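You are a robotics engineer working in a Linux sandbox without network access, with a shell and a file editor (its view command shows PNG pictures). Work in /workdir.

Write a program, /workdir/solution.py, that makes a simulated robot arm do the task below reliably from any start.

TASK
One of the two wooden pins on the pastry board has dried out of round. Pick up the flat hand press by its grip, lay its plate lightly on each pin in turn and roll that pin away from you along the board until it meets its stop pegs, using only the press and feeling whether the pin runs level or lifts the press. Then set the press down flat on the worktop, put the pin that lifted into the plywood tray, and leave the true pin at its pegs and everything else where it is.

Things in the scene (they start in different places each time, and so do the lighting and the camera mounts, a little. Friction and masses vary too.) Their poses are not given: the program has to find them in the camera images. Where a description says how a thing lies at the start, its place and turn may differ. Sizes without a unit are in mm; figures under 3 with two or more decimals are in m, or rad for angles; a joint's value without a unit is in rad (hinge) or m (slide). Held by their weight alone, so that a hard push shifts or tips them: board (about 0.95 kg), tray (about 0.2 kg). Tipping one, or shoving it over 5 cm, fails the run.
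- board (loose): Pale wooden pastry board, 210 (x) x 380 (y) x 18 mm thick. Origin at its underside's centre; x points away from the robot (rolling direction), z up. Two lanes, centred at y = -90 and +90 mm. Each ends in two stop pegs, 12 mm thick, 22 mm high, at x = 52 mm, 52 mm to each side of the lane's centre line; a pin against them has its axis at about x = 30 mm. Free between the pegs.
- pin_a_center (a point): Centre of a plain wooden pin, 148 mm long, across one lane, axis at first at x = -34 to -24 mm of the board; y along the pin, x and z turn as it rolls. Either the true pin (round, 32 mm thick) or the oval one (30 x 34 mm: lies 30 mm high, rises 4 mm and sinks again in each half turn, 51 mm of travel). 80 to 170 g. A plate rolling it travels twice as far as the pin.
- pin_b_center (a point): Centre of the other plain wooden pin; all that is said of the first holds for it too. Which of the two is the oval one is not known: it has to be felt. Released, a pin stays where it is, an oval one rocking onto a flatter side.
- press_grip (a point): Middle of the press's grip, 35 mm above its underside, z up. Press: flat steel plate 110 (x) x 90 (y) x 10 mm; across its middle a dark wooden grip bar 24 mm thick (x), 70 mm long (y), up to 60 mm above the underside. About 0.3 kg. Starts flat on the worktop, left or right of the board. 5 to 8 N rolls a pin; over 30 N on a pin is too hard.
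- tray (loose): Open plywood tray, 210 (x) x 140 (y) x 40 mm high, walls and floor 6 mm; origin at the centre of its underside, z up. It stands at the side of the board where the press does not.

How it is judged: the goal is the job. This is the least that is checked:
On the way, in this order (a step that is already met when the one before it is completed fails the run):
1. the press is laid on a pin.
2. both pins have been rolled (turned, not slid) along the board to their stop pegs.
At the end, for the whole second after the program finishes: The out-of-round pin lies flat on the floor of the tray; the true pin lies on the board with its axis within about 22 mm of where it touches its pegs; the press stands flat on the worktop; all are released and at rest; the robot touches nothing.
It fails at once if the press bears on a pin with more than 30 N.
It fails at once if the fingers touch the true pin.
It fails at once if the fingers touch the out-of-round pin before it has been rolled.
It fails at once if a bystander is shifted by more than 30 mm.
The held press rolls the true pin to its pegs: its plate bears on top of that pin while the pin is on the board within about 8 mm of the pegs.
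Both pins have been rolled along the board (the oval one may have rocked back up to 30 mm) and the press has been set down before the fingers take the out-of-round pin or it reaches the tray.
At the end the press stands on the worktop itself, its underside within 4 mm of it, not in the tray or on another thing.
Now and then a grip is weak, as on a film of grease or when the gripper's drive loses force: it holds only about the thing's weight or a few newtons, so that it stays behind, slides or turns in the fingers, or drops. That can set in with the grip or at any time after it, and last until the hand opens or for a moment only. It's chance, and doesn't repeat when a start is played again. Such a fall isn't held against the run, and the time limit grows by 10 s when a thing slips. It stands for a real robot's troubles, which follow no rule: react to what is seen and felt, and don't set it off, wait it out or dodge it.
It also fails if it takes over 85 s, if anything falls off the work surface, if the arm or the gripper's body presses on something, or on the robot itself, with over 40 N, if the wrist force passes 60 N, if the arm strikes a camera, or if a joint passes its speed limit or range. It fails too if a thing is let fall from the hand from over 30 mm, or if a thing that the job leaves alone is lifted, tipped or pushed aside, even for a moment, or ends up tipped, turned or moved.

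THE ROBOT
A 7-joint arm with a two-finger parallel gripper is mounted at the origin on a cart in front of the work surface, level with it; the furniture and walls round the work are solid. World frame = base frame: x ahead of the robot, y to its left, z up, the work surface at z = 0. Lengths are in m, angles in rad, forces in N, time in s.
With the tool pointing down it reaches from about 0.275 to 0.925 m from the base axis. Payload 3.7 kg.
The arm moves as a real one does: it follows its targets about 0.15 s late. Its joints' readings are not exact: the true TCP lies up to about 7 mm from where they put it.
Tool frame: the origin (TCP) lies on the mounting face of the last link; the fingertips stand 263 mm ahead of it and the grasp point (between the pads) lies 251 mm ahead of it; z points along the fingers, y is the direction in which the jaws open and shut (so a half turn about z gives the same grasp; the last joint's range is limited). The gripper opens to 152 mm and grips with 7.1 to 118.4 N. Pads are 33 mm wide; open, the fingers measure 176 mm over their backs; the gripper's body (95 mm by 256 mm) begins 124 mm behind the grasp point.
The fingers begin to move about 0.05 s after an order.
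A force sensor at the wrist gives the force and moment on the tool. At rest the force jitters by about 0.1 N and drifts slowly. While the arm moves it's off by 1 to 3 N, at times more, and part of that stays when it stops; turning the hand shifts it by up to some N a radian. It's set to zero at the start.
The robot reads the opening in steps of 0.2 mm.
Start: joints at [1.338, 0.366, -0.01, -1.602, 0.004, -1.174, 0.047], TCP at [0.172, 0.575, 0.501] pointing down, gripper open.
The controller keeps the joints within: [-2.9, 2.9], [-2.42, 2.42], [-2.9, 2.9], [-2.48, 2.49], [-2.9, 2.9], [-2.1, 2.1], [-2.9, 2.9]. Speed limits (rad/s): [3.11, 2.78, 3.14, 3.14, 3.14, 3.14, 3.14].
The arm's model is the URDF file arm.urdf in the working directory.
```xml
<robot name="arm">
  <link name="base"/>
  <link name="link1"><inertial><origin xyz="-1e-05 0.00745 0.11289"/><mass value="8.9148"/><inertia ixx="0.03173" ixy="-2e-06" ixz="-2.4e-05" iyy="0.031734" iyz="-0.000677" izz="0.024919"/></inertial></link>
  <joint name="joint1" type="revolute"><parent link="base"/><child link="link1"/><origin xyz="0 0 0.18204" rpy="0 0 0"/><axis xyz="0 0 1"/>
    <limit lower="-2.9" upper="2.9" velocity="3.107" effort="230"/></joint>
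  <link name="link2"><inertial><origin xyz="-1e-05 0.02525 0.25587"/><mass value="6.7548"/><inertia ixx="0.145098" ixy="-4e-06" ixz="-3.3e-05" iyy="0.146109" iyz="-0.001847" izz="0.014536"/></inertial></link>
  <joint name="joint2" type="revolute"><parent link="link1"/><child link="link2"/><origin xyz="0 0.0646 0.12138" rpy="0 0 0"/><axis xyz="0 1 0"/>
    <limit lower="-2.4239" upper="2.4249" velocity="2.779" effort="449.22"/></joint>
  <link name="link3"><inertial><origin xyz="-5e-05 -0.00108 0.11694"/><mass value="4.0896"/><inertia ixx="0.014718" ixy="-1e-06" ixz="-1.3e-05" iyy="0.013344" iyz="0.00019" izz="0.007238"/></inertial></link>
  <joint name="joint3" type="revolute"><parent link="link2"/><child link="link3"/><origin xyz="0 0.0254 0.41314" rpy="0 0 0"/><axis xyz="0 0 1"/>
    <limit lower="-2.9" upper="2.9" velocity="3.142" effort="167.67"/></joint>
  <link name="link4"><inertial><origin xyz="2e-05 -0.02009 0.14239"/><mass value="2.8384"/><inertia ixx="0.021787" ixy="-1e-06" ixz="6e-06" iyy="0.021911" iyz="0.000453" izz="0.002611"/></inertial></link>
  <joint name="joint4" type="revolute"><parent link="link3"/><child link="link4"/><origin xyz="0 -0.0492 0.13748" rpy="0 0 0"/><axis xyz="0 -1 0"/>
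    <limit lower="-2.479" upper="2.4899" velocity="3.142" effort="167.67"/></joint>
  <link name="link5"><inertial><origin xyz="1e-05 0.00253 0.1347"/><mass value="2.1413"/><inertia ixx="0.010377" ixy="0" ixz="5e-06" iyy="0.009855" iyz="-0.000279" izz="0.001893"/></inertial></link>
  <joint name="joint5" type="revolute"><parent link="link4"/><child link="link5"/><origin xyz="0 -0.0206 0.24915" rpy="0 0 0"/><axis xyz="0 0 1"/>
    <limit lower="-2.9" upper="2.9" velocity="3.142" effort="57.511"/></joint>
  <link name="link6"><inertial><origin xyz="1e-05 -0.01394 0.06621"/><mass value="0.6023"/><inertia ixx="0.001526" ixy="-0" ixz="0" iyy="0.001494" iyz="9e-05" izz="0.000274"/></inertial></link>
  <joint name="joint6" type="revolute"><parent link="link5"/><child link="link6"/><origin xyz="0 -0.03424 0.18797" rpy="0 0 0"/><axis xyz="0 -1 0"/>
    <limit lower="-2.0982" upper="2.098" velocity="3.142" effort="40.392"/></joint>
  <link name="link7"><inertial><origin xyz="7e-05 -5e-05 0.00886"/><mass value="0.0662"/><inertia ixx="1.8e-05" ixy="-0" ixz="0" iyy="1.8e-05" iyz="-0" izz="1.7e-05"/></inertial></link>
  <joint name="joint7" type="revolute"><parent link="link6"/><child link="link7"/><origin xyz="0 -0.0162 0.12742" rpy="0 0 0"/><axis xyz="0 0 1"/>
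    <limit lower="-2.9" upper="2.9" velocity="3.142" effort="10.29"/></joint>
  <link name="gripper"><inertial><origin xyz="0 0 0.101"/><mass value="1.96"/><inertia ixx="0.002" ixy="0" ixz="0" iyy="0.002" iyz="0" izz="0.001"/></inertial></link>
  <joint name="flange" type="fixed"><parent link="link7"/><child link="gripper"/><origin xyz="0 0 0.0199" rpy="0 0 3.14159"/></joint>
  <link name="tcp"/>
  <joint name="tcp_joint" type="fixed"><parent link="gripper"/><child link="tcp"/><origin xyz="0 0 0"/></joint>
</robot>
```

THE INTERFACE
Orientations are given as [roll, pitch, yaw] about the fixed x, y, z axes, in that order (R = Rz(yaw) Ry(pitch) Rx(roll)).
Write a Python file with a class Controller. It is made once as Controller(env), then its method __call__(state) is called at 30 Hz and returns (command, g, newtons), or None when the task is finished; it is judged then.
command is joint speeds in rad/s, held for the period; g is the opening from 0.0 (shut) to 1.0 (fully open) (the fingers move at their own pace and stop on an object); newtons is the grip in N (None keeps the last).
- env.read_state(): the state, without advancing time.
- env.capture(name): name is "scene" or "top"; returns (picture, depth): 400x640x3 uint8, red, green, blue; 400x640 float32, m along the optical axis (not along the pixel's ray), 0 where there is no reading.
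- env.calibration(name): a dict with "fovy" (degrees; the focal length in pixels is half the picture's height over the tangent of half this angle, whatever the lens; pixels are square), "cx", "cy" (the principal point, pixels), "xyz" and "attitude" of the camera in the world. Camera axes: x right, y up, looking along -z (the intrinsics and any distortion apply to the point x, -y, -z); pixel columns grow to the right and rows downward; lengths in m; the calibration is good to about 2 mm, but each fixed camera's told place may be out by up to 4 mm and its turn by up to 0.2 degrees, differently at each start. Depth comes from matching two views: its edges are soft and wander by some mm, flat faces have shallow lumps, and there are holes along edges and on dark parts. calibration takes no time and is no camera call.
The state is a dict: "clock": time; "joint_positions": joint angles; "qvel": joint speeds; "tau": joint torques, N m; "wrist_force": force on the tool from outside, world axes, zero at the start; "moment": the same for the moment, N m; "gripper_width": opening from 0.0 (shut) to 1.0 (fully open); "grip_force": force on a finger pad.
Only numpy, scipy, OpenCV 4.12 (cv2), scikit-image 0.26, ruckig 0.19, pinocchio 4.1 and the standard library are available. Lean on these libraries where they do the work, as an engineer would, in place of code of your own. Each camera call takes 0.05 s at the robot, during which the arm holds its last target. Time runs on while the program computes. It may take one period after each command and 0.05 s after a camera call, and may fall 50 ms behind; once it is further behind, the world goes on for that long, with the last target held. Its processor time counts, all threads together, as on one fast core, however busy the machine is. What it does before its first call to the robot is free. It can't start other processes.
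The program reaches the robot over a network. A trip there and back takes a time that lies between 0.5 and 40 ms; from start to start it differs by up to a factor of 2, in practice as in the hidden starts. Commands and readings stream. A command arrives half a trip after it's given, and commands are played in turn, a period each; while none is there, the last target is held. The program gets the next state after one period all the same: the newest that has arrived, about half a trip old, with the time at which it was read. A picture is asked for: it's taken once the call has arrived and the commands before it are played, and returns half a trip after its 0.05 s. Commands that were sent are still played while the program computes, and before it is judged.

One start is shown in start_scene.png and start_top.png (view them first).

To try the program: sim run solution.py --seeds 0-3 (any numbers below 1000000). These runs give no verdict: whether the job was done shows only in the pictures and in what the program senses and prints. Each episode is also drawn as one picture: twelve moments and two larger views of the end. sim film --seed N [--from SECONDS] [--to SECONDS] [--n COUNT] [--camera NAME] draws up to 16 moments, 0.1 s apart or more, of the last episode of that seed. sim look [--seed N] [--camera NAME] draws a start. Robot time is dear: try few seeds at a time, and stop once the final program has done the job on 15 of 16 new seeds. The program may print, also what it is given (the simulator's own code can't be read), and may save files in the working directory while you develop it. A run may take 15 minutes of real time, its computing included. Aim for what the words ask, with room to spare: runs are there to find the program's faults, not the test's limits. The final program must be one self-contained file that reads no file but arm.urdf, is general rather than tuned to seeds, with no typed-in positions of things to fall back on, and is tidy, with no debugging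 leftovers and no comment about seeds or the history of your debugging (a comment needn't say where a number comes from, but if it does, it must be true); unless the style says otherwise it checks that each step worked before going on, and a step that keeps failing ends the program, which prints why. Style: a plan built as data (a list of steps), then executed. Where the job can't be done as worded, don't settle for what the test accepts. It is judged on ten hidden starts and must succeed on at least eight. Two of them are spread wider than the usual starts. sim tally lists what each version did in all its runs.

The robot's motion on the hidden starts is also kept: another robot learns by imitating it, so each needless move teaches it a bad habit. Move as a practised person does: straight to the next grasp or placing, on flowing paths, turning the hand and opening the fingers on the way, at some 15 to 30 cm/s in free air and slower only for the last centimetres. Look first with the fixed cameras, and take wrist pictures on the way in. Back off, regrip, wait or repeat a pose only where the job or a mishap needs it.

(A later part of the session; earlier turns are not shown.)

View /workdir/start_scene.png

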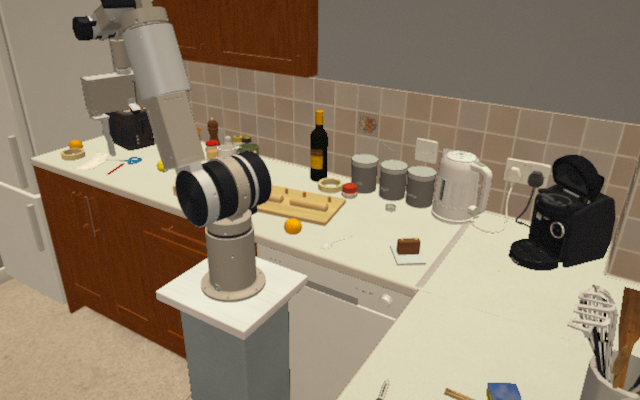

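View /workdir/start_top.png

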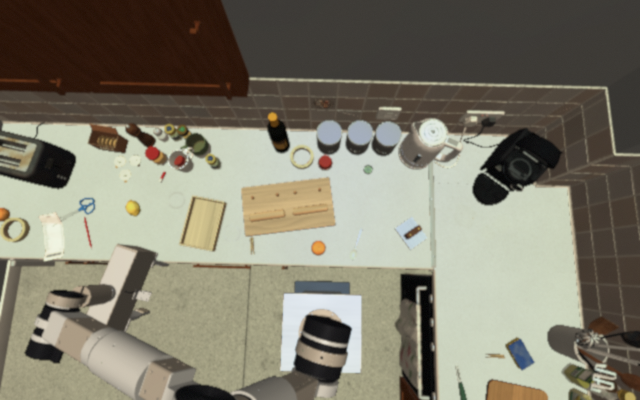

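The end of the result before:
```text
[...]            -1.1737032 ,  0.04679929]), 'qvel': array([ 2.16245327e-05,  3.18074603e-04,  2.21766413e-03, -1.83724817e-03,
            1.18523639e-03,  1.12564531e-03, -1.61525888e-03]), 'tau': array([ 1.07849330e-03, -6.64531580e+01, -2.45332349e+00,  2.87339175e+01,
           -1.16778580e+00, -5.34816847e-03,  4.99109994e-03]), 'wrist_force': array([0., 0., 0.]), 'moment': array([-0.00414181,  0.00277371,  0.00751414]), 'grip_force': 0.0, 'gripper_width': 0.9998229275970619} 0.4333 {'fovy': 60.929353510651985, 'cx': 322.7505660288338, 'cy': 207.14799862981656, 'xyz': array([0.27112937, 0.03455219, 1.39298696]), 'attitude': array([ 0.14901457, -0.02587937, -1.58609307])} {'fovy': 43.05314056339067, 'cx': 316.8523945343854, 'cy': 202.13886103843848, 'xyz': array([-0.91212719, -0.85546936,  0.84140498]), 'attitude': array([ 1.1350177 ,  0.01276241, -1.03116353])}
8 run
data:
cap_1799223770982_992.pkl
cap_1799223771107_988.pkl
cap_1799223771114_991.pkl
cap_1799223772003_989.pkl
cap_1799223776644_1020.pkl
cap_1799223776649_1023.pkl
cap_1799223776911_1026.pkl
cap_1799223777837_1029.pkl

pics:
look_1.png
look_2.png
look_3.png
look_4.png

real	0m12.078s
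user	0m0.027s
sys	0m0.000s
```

```bash
cd /workdir; cd data; i=0; for k in 1799223772003 1799223770982 1799223771107 1799223771114 1799223776644 1799223776649 1799223776911 1799223777837; do mv cap_${k}_*.pkl s$i.pkl; i=$((i+1)); done; cd ..
cat > viz.py <<'E'
import numpy as np, pickle, cv2
from scipy.spatial.transform import Rotation as Rot
def cam(c):
    f=200/np.tan(np.radians(c['fovy'])/2)
    R=Rot.from_euler('xyz',c['attitude']).as_matrix()@np.diag([1,-1,-1])
    return f,R,np.array(c['xyz'])
def cloud(c,d):
    f,R,t=cam(c); v,u=np.mgrid[:400,:640]
    P=np.stack([(u-c['cx'])/f*d,(v-c['cy'])/f*d,d],-1)
    return P@R.T+t
def ortho(c,img,z,x0=0.25,x1=0.9,y0=-0.6,y1=0.7,res=0.001):
    f,R,t=cam(c)
    X,Y=np.meshgrid(np.arange(x1,x0,-res),np.arange(y1,y0,-res),indexing='ij')
    P=(np.stack([X,Y,X*0+z],-1)-t)@R
    u=P[...,0]/P[...,2]*f+c['cx'];v=P[...,1]/P[...,2]*f+c['cy']
    return cv2.remap(img,u.astype('f4'),v.astype('f4'),cv2.INTER_CUBIC if img.ndim==3 else cv2.INTER_NEAREST)
if __name__=='__main__':
  import sys
  for s in map(int,sys.argv[1:]):
    d=pickle.load(open(f'data/s{s}.pkl','rb'))
    c=d['top_cal'];im,dp=d['top'][0]
    Z=cloud(c,dp)[...,2].astype('f4');Z[dp==0]=-1
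    a=ortho(c,im,0.0)[...,::-1]
    z=ortho(c,Z,0.0)
    b=cv2.applyColorMap(np.clip((z+0.015)/0.085*255,0,255).astype('u1'),cv2.COLORMAP_TURBO);b[z==-1]=0
    cv2.imwrite(f'pics/o{s}.png',np.vstack([a,b]))
    print([np.abs(d['top'][0][1]-d['top'][k][1])[150:250,200:400].mean() for k in (1,2)], np.abs(d['top'][0][0].astype(int)-d['top'][1][0]).mean())
E
python3 viz.py 0 4 5
```

View /workdir/pics/o0.png

```text
[np.float32(0.016081348), np.float32(0.017205555)] 0.6140716145833334
[np.float32(0.016591404), np.float32(0.016768385)] 0.6547122395833334
[np.float32(0.0156978), np.float32(0.017393716)] 0.6670533854166667
```

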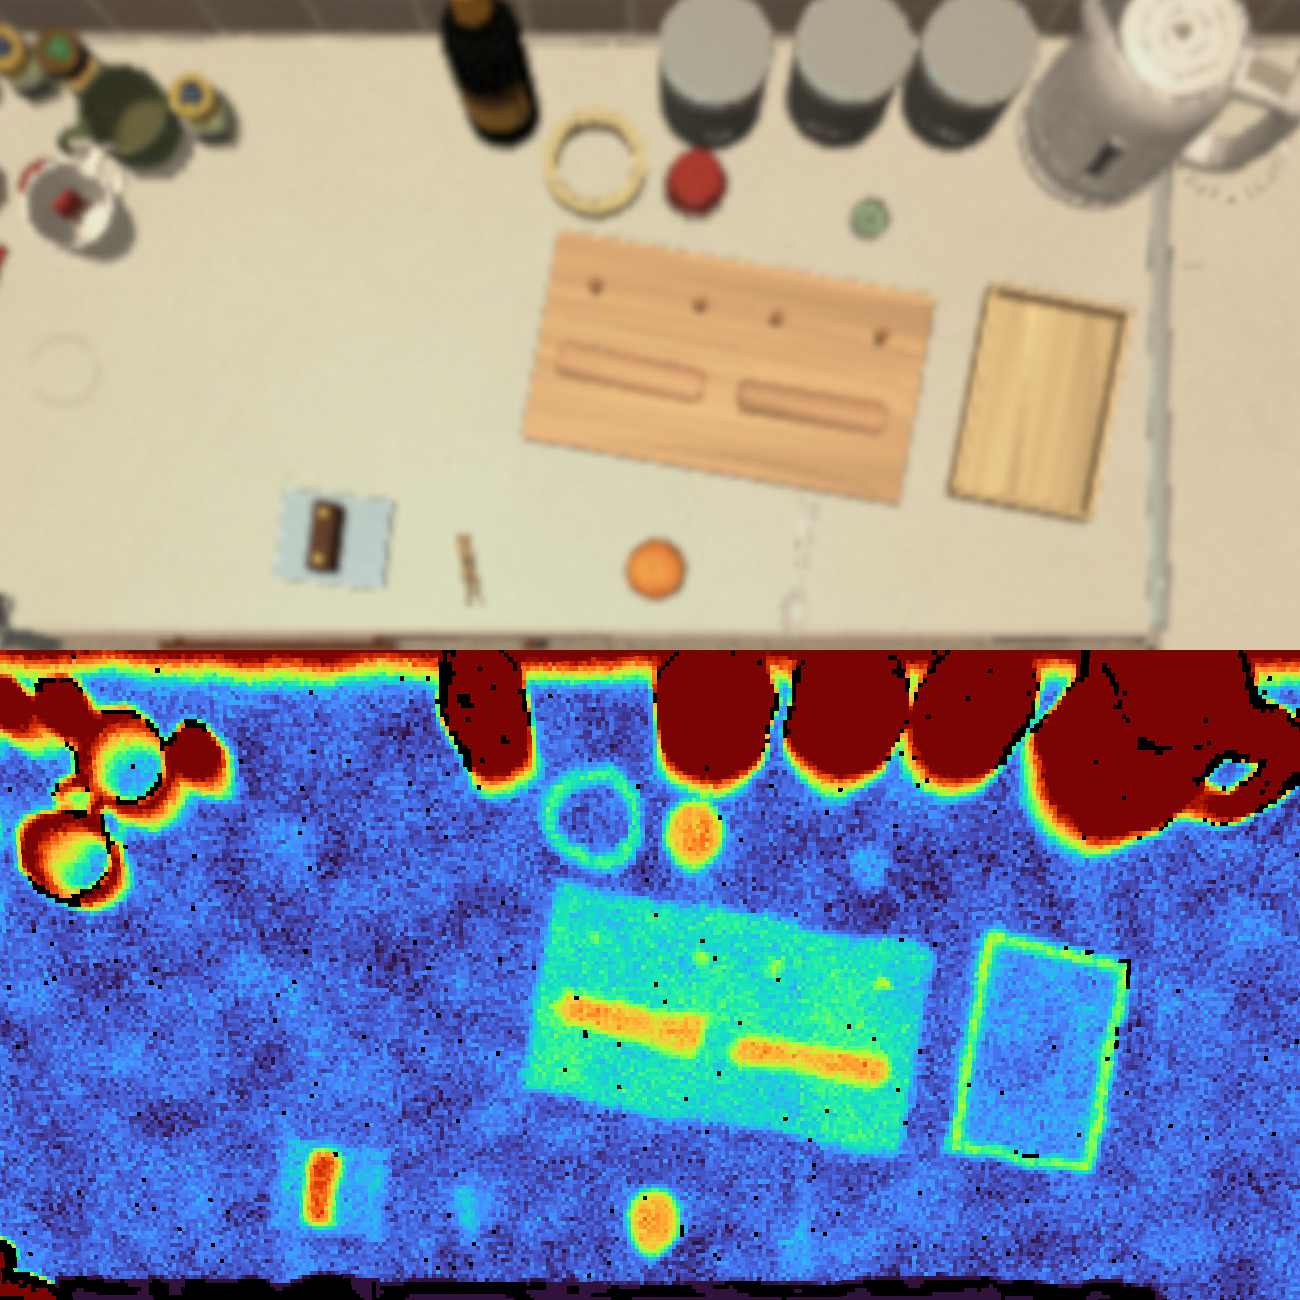

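```bash
cd /workdir; cat > viz2.py <<'E'
from viz import *
rows=[]
for s in range(8):
    d=pickle.load(open(f'data/s{s}.pkl','rb'))
    c=d['top_cal'];im=np.mean([x[0] for x in d['top']],0).astype('u1')
    D=np.array([x[1] for x in d['top']]);n=(D>0).sum(0);dp=D.sum(0)/np.maximum(n,1)
    Z=cloud(c,dp)[...,2].astype('f4');Z[dp==0]=-1
    a=ortho(c,im,0.0,res=.002)[...,::-1]
    z=ortho(c,Z,0.0,res=.002)
    b=cv2.applyColorMap(np.clip((z+0.015)/0.085*255,0,255).astype('u1'),cv2.COLORMAP_TURBO);b[z==-1]=0
    rows.append(np.hstack([a,b]))
cv2.imwrite('pics/a.png',np.vstack(rows[:4]));cv2.imwrite('pics/b.png',np.vstack(rows[4:]))
E
python3 viz2.py
```

View /workdir/pics/a.png

View /workdir/pics/b.png

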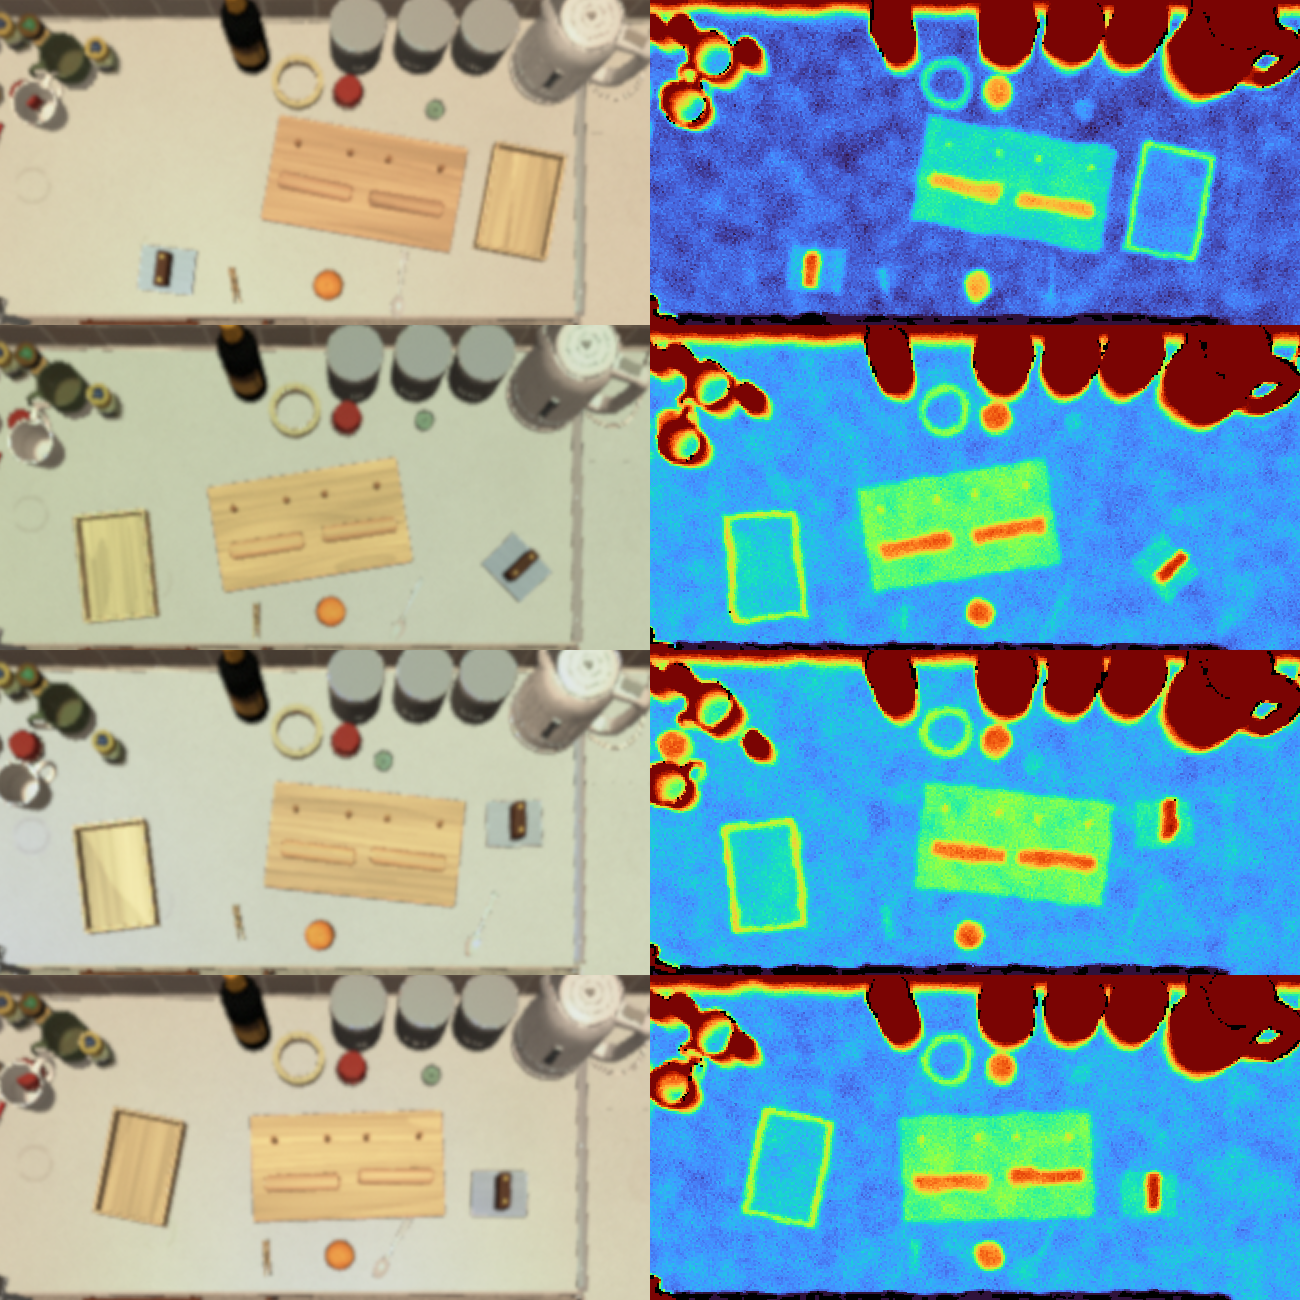

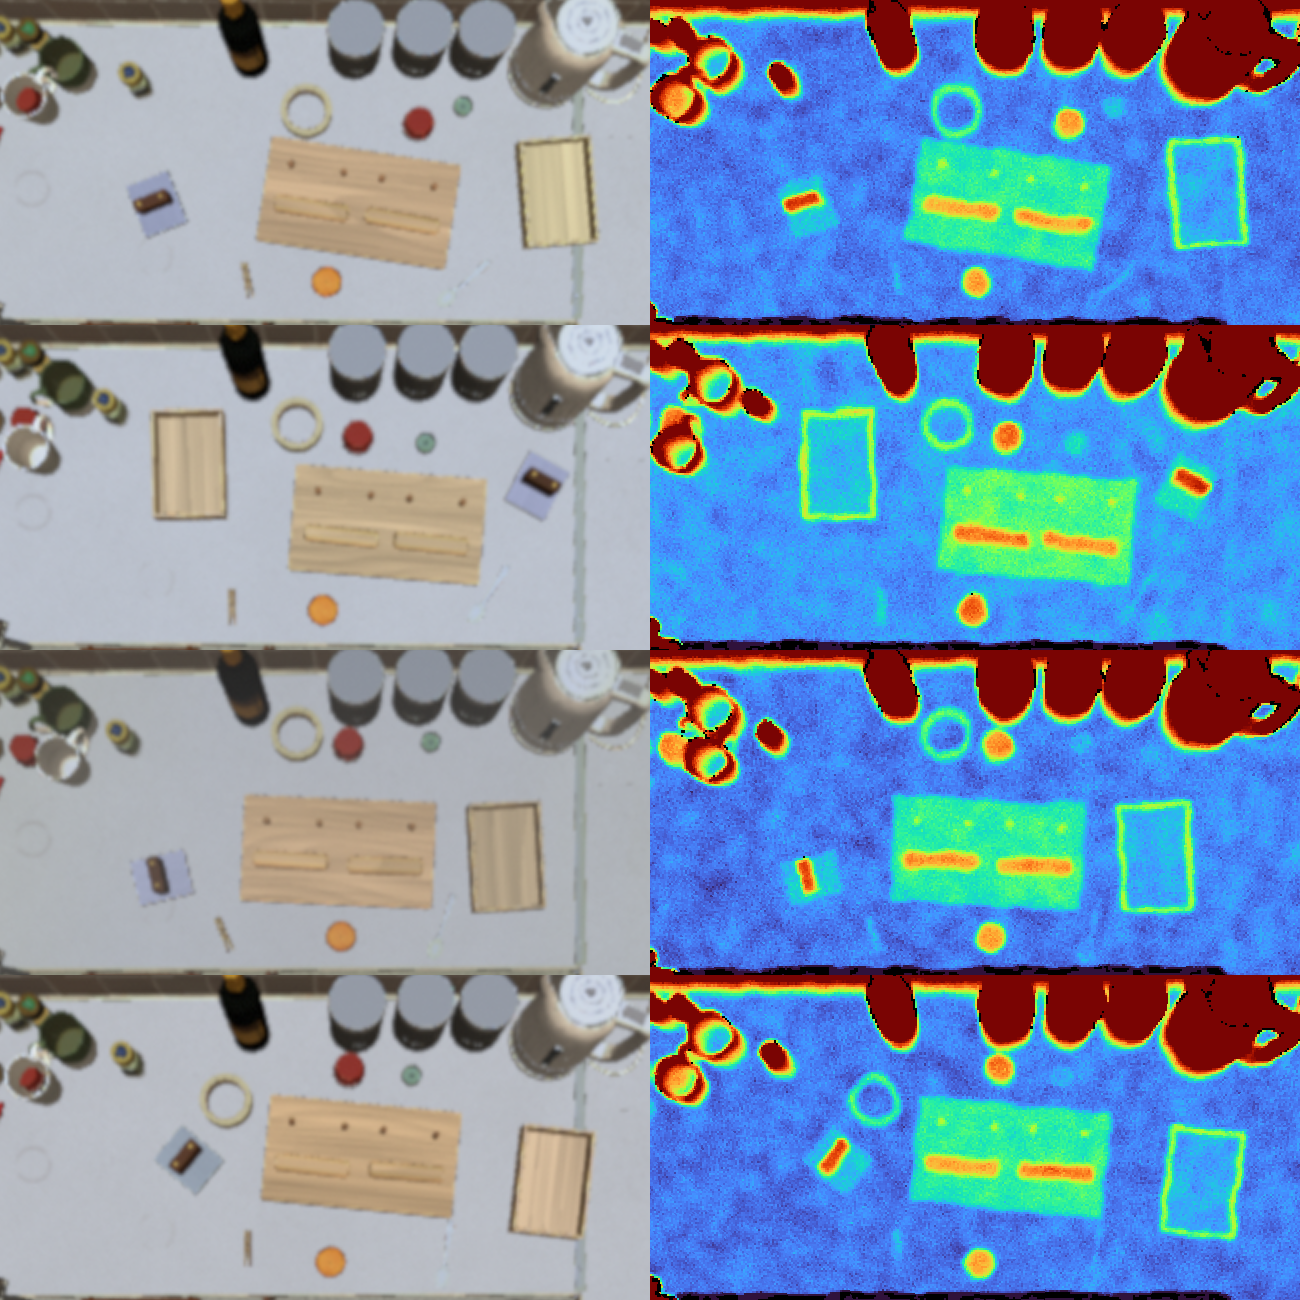

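```bash
cd /workdir; cat > viz3.py <<'E'
from viz import *
d=pickle.load(open('data/s5.pkl','rb'))
out=[]
P=[];C=[]
for n in('top','scene'):
    im,dp=d[n][0];p=cloud(d[n+'_cal'],dp);P.append(p[dp>0]);C.append(im[dp>0])
P=np.vstack(P);C=np.vstack(C)
def draw(a,b,ar,br,m):
    img=np.full((int((br[1]-br[0])*500),int((ar[1]-ar[0])*500),3),255,'u1')
    u=((P[m,a]-ar[0])*500).astype(int);v=((br[1]-P[m,b])*500).astype(int)
    k=(u>=0)&(u<img.shape[1])&(v>=0)&(v<img.shape[0])
    img[v[k],u[k]]=C[m][k][:,::-1]*0.7
    for g in np.arange(-1,1.5,.1):
        cv2.line(img,(int((g-ar[0])*500),0),(int((g-ar[0])*500),999),(255,200,200));cv2.line(img,(0,int((br[1]-g)*500)),(1999,int((br[1]-g)*500)),(255,200,200))
        cv2.putText(img,f'{g:.1f}',(int((g-ar[0])*500),12),0,.35,(0,0,255));cv2.putText(img,f'{g:.1f}',(0,int((br[1]-g)*500)),0,.35,(0,0,255))
    return img
cv2.imwrite('pics/a.png',np.hstack([draw(0,2,(-.2,1),(-.1,1),(P[:,1]>-.6)&(P[:,1]<.9)),draw(1,2,(-.9,.9),(-.1,1),P[:,0]>.42)]))
import pinocchio as pin
m=pin.buildModelFromUrdf('arm.urdf');D=m.createData();q=d['state']['joint_positions'];pin.framesForwardKinematics(m,D,q)
print(D.oMf[m.getFrameId('tcp')]);print([D.oMi[i].translation.round(3) for i in range(1,8)])
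E
python3 viz3.py
```

View /workdir/pics/a.png

```text
  R =
    0.286612     0.958047 -0.000496126
    0.958045    -0.286613  -0.00145138
 -0.00153269 -5.93278e-05    -0.999999
  p = 0.171928 0.574728 0.500659

[array([0.   , 0.   , 0.182]), array([-0.063,  0.015,  0.303]), array([-0.053,  0.165,  0.689]), array([0.006, 0.201, 0.818]), array([0.081, 0.419, 0.721]), array([0.156, 0.579, 0.648]), array([0.172, 0.575, 0.521])]
```

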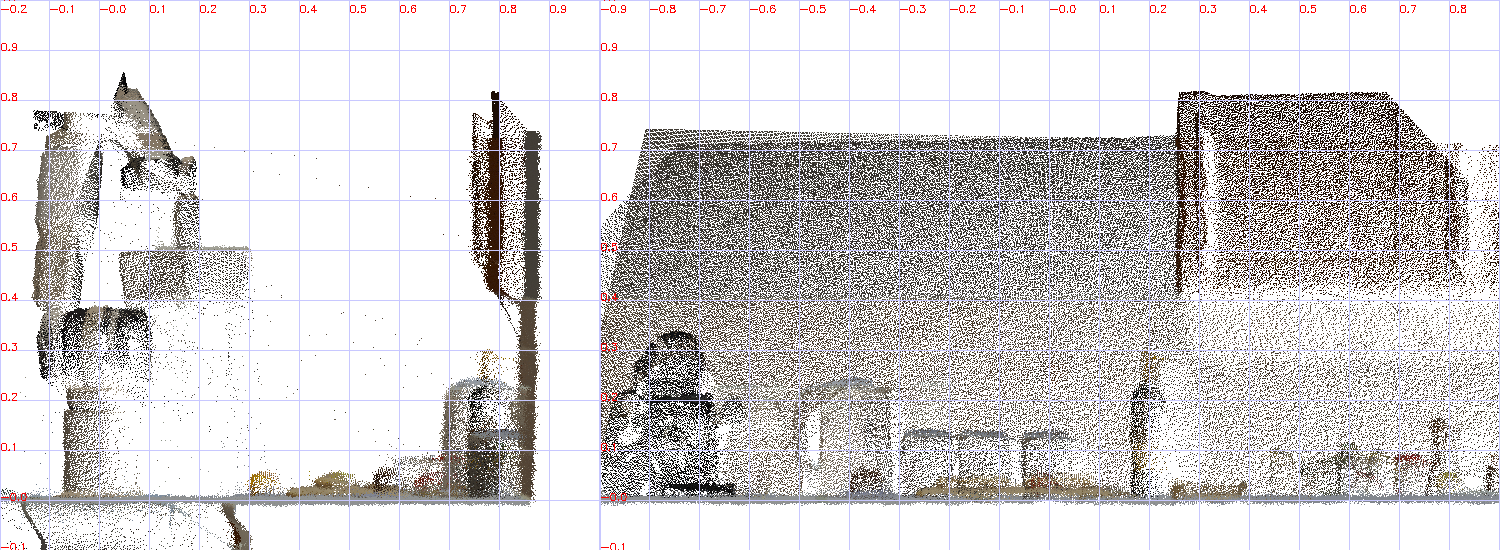

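```bash
cd /workdir; cat > perc.py <<'E'
import numpy as np, cv2
from scipy.optimize import least_squares
from scipy.special import ndtr
from scipy.spatial.transform import Rotation

CELL=0.005
MAP_X=(0.2,0.85); MAP_Y=(-0.8,0.8)
# boxes: (x, y, size x, size y, added height)
BOARD=[(0,0,.21,.38,.018)]
PINS=[(-.029,y,.028,.148,.028) for y in(-.09,.09)]
TRAY=[(0,0,.21,.14,.006)]+[(x,0,.006,.14,.034) for x in(-.102,.102)]+[(0,y,.198,.006,.034) for y in(-.067,.067)]
PRESS=[(0,0,.11,.09,.01),(0,0,.024,.07,.05)]
def local(xy,pose):
    c,s=np.cos(pose[2]),np.sin(pose[2])
    return (xy-pose[:2])@np.array([[c,-s],[s,c]])
def relief(boxes,uv,blur=.0035):
    h=0
    for x,y,sx,sy,dz in boxes:
        u,v=uv[...,0]-x,uv[...,1]-y
        h=h+dz*(ndtr((u+sx/2)/blur)-ndtr((u-sx/2)/blur))*(ndtr((v+sy/2)/blur)-ndtr((v-sy/2)/blur))
    return h
def cloud(cal,depths):
    D=np.array(depths);depth=D.sum(0)/np.maximum((D>0).sum(0),1)
    h,w=depth.shape;f=h/2/np.tan(np.radians(cal['fovy'])/2)
    v,u=np.mgrid[:h,:w]
    R=Rotation.from_euler('xyz',cal['attitude']).as_matrix()
    k=np.ones((3,3),'u1')
    ok=(depth>0)&(cv2.dilate(depth.astype('f4'),k)-cv2.erode(np.where(depth>0,depth,9).astype('f4'),k)<.08)
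    rays=np.stack([(u[ok]-cal['cx'])/f,-(v[ok]-cal['cy'])/f,-np.ones(ok.sum())],-1)@R.T*depth[ok][:,None]
    P=rays+cal['xyz']
    k=(P[:,0]>MAP_X[0])&(P[:,0]<MAP_X[1])&(abs(P[:,1])<MAP_Y[1])&(P[:,2]>-.03)
    P,rays=P[k],rays[k]
    A=np.c_[P[:,:2],np.ones(len(P))]
    pl=np.array([0,0,np.median(P[P[:,2]<.025,2])])
    for tol in(.008,.005,.005):
        m=abs(P[:,2]-A@pl)<tol;pl=np.linalg.lstsq(A[m][::5],P[m,2][::5],rcond=None)[0]
    return cal['xyz']+rays*(cal['xyz'][2]/(cal['xyz'][2]-A@pl))[:,None],pl
def hmap(P):
    shape=(round((MAP_X[1]-MAP_X[0])/CELL),round((MAP_Y[1]-MAP_Y[0])/CELL))
    P=P[P[:,2]<.35]
    i=np.clip(((P[:,:2]-(MAP_X[0],MAP_Y[0]))/CELL).astype(int),0,np.array(shape)-1)
    fl=i[:,0]*shape[1]+i[:,1]
    n=np.bincount(fl,minlength=np.prod(shape)).reshape(shape).astype('f4');s=np.bincount(fl,np.minimum(P[:,2],.08),np.prod(shape)).reshape(shape).astype('f4')
    return cv2.GaussianBlur(s,(0,0),.6)/(cv2.GaussianBlur(n,(0,0),.6)+1e-4)
def search(H,boxes,yaws,margin=.012):
    sx,sy=boxes[0][2:4];n=int(np.hypot(sx,sy)/2/CELL)+4
    g=np.stack(np.mgrid[-n:n+1,-n:n+1],-1)*CELL
    Hp=cv2.copyMakeBorder(H,n,n,n,n,cv2.BORDER_CONSTANT,value=0)
    best=(9,);allc=None
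    for yaw in yaws:
        uv=local(g,np.array([0,0,yaw]))
        m=((abs(uv[...,0])<sx/2+margin)&(abs(uv[...,1])<sy/2+margin)).astype('f4')
        T=relief(boxes,uv,.005).astype('f4')
        c=cv2.matchTemplate(Hp,T,cv2.TM_SQDIFF,mask=m)/(T*T*m).sum()
        allc=c if allc is None else np.minimum(c,allc)
        i=np.unravel_index(c.argmin(),c.shape)
        if c[i]<best[0]:best=(c[i],np.array([MAP_X[0]+(i[0]+.5)*CELL,MAP_Y[0]+(i[1]+.5)*CELL,yaw]),i)
    i=best[2];allc[max(0,i[0]-10):i[0]+10,max(0,i[1]-10):i[1]+10]=9
    return best[0],best[1],allc.min()
def refine(P,boxes,pose,margin=.015):
    uv=local(P[:,:2],pose);m=(abs(uv[:,0])<boxes[0][2]/2+margin)&(abs(uv[:,1])<boxes[0][3]/2+margin)&(P[:,2]<.09)
    Q=P[m]
    r=least_squares(lambda p:relief(boxes,local(Q[:,:2],p))-Q[:,2],pose,loss='soft_l1',f_scale=.004,x_scale=[1,1,8],xtol=1e-4,ftol=1e-4)
    return r.x,np.sqrt(np.mean(r.fun**2))
if __name__=='__main__':
    import pickle,time,viz
    cv2.setNumThreads(1)
    rows=[]
    for s in range(8):
        d=pickle.load(open(f'data/s{s}.pkl','rb'));c=d['top_cal']
        t=time.time();P,pl=cloud(c,[x[1] for x in d['top'][:2]]);H=hmap(P);print(s,pl.round(4),round(time.time()-t,3))
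        im=d['top'][0][0][...,::-1];big=cv2.resize(im,None,fx=4,fy=4,interpolation=cv2.INTER_CUBIC)
        f,R,tt=viz.cam(c)
        def draw(pose,b,z):
            co=np.array([[b[0]+i*b[2]/2,b[1]+j*b[3]/2] for i,j in((1,1),(1,-1),(-1,-1),(-1,1))])
            w=local(co,np.array([0,0,-pose[2]]))+pose[:2];p=(np.c_[w,[z]*4]-tt)@R
            px=np.c_[p[:,0]/p[:,2]*f+c['cx'],p[:,1]/p[:,2]*f+c['cy']]*4+1.5
            cv2.polylines(big,[(px*16).astype('i4')],True,(255,0,0),1,cv2.LINE_AA,4)
        for name,b,y in(('board',BOARD+PINS,np.radians(np.arange(-40,41,5))),('tray',TRAY,np.radians(np.arange(-90,90,6))),('press',PRESS,np.radians(np.arange(-90,90,12)))):
            t=time.time();cs,p,sec=search(H,b,y);t1=time.time();p2,r=refine(P,b,p)
            print('  ',name,round(cs,3),round(sec,3),p.round(3),p2.round(4),round(r,4),round(t1-t,3),round(time.time()-t1,3))
            draw(p2,b[0],{'board':.018,'tray':.04,'press':.01}[name])
            if name=='press':draw(p2,b[1],.06)
            if name=='board':
                uv=local(P[:,:2],p2);Q=np.c_[uv,P[:,2]-.018]
                for y in(-.09,.09):
                    pp,r=refine(Q,[(0,0,.028,.148,.028)],np.array([-.029,y,0]));print('      pin',pp.round(4),round(r,4))
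                    w=local(pp[:2],np.array([0,0,-p2[2]]))+p2[:2];draw(np.r_[w,p2[2]+pp[2]],(0,0,.032,.148),.034)
                    for dy in(-.052,.052):draw(p2,(.052,y+dy,.012,.012),.04)
        rows.append(big[560:1080,560:1900])
    cv2.imwrite('pics/a.png',np.vstack(rows[:3]));cv2.imwrite('pics/b.png',np.vstack(rows[4:7]))
E
OMP_NUM_THREADS=1 python3 perc.py
```

View /workdir/pics/a.png

```text
0 [ 0.0008  0.     -0.0056] 0.026
   board 0.023 0.209 [ 0.532 -0.023 -0.175] [ 0.5309 -0.025  -0.187 ] 0.0036 0.082 0.019
      pin [-0.0294 -0.0884  0.0166] 0.0036
      pin [-0.0278  0.093  -0.0714] 0.0048
   tray 0.261 0.6 [ 0.492 -0.332 -0.209] [ 0.4931 -0.3319 -0.1792] 0.0052 0.159 0.011
   press 0.062 0.267 [ 0.363  0.373 -1.571] [ 0.3598  0.369  -1.6969] 0.0049 0.058 0.005
1 [-0.0009  0.0027  0.0036] 0.019
   board 0.017 0.208 [0.498 0.083 0.175] [0.4982 0.0822 0.1627] 0.0032 0.081 0.014
      pin [-0.0287 -0.0954  0.0075] 0.0038
      pin [-0.0295  0.0887  0.0074] 0.004
   tray 0.251 0.65 [0.418 0.468 0.105] [0.417  0.4633 0.0972] 0.0059 0.158 0.013
   press 0.033 0.33 [ 0.412 -0.332  0.733] [ 0.4124 -0.3333  0.7513] 0.004 0.06 0.004
2 [0.0023 0.0015 0.0032] 0.018
   board 0.022 0.201 [ 0.512 -0.028 -0.087] [ 0.5104 -0.0272 -0.0978] 0.0037 0.081 0.016
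      pin [-0.0276 -0.085  -0.0007] 0.0049
      pin [-0.0299  0.0878 -0.0104] 0.0046
   tray 0.3 0.674 [0.448 0.468 0.105] [0.4454 0.463  0.1161] 0.006 0.158 0.011
   press 0.09 0.314 [ 0.552 -0.328 -1.571] [ 0.5511 -0.3263 -1.6202] 0.0055 0.058 0.005
3 [-0.0008 -0.0024  0.0037] 0.018
   board 0.041 0.223 [0.518 0.007 0.   ] [0.5156 0.006  0.0456] 0.0036 0.082 0.013
      pin [-0.0273 -0.0937 -0.0187] 0.0041
      pin [-0.0302  0.0921 -0.0356] 0.0043
   tray 0.244 0.615 [ 0.512  0.418 -0.209] [ 0.5121  0.4168 -0.1982] 0.0055 0.158 0.011
   press 0.022 0.253 [ 0.462 -0.298 -1.571] [ 0.4627 -0.2973 -1.5711] 0.004 0.058 0.003
4 [-0.0004  0.0006 -0.0015] 0.015
   board 0.031 0.211 [ 0.492 -0.018 -0.175] [ 0.4936 -0.0156 -0.1526] 0.0039 0.082 0.014
      pin [-0.0268 -0.091  -0.0035] 0.0047
      pin [-0.0287  0.0896  0.0059] 0.0034
   tray 0.283 0.641 [ 0.512 -0.408  0.105] [ 0.512  -0.4065  0.075 ] 0.006 0.163 0.011
   press 0.043 0.273 [0.492 0.387 0.314] [0.4906 0.3852 0.2808] 0.0045 0.059 0.005
5 [0.0017 0.0001 0.0013] 0.021
   board 0.026 0.198 [ 0.492 -0.073 -0.087] [ 0.4948 -0.0735 -0.0857] 0.0038 0.082 0.02
      pin [-0.03   -0.0859 -0.0473] 0.0037
      pin [-0.0317  0.0884 -0.0092] 0.0048
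   tray 0.261 0.66 [0.617 0.322 0.   ] [0.6148 0.32   0.0214] 0.0057 0.158 0.012
   press 0.082 0.264 [ 0.578 -0.373 -0.524] [ 0.5749 -0.3701 -0.5019] 0.0058 0.058 0.005
6 [ 0.0028 -0.0019 -0.0028] 0.014
   board 0.032 0.214 [ 0.498  0.022 -0.087] [ 0.4963  0.0238 -0.0557] 0.0037 0.082 0.016
      pin [-0.0285 -0.0951  0.0341] 0.0039
      pin [-0.0274  0.0925  0.0238] 0.0043
   tray 0.243 0.621 [ 0.483 -0.308  0.   ] [ 0.4819 -0.3048  0.0426] 0.0053 0.158 0.013
   press 0.024 0.28 [ 0.442  0.377 -1.361] [ 0.4446  0.3772 -1.3188] 0.0043 0.057 0.004
7 [ 0.0025 -0.001  -0.0033] 0.021
   board 0.022 0.214 [ 0.538 -0.023 -0.087] [ 0.5354 -0.0205 -0.0835] 0.0036 0.081 0.017
      pin [-0.0274 -0.0911  0.0206] 0.0048
      pin [-0.0307  0.094  -0.0187] 0.0041
   tray 0.228 0.631 [ 0.483 -0.398 -0.105] [ 0.4824 -0.3968 -0.1105] 0.0059 0.16 0.011
   press 0.052 0.317 [0.532 0.322 0.942] [0.5294 0.3233 0.9641] 0.0049 0.059 0.005
```

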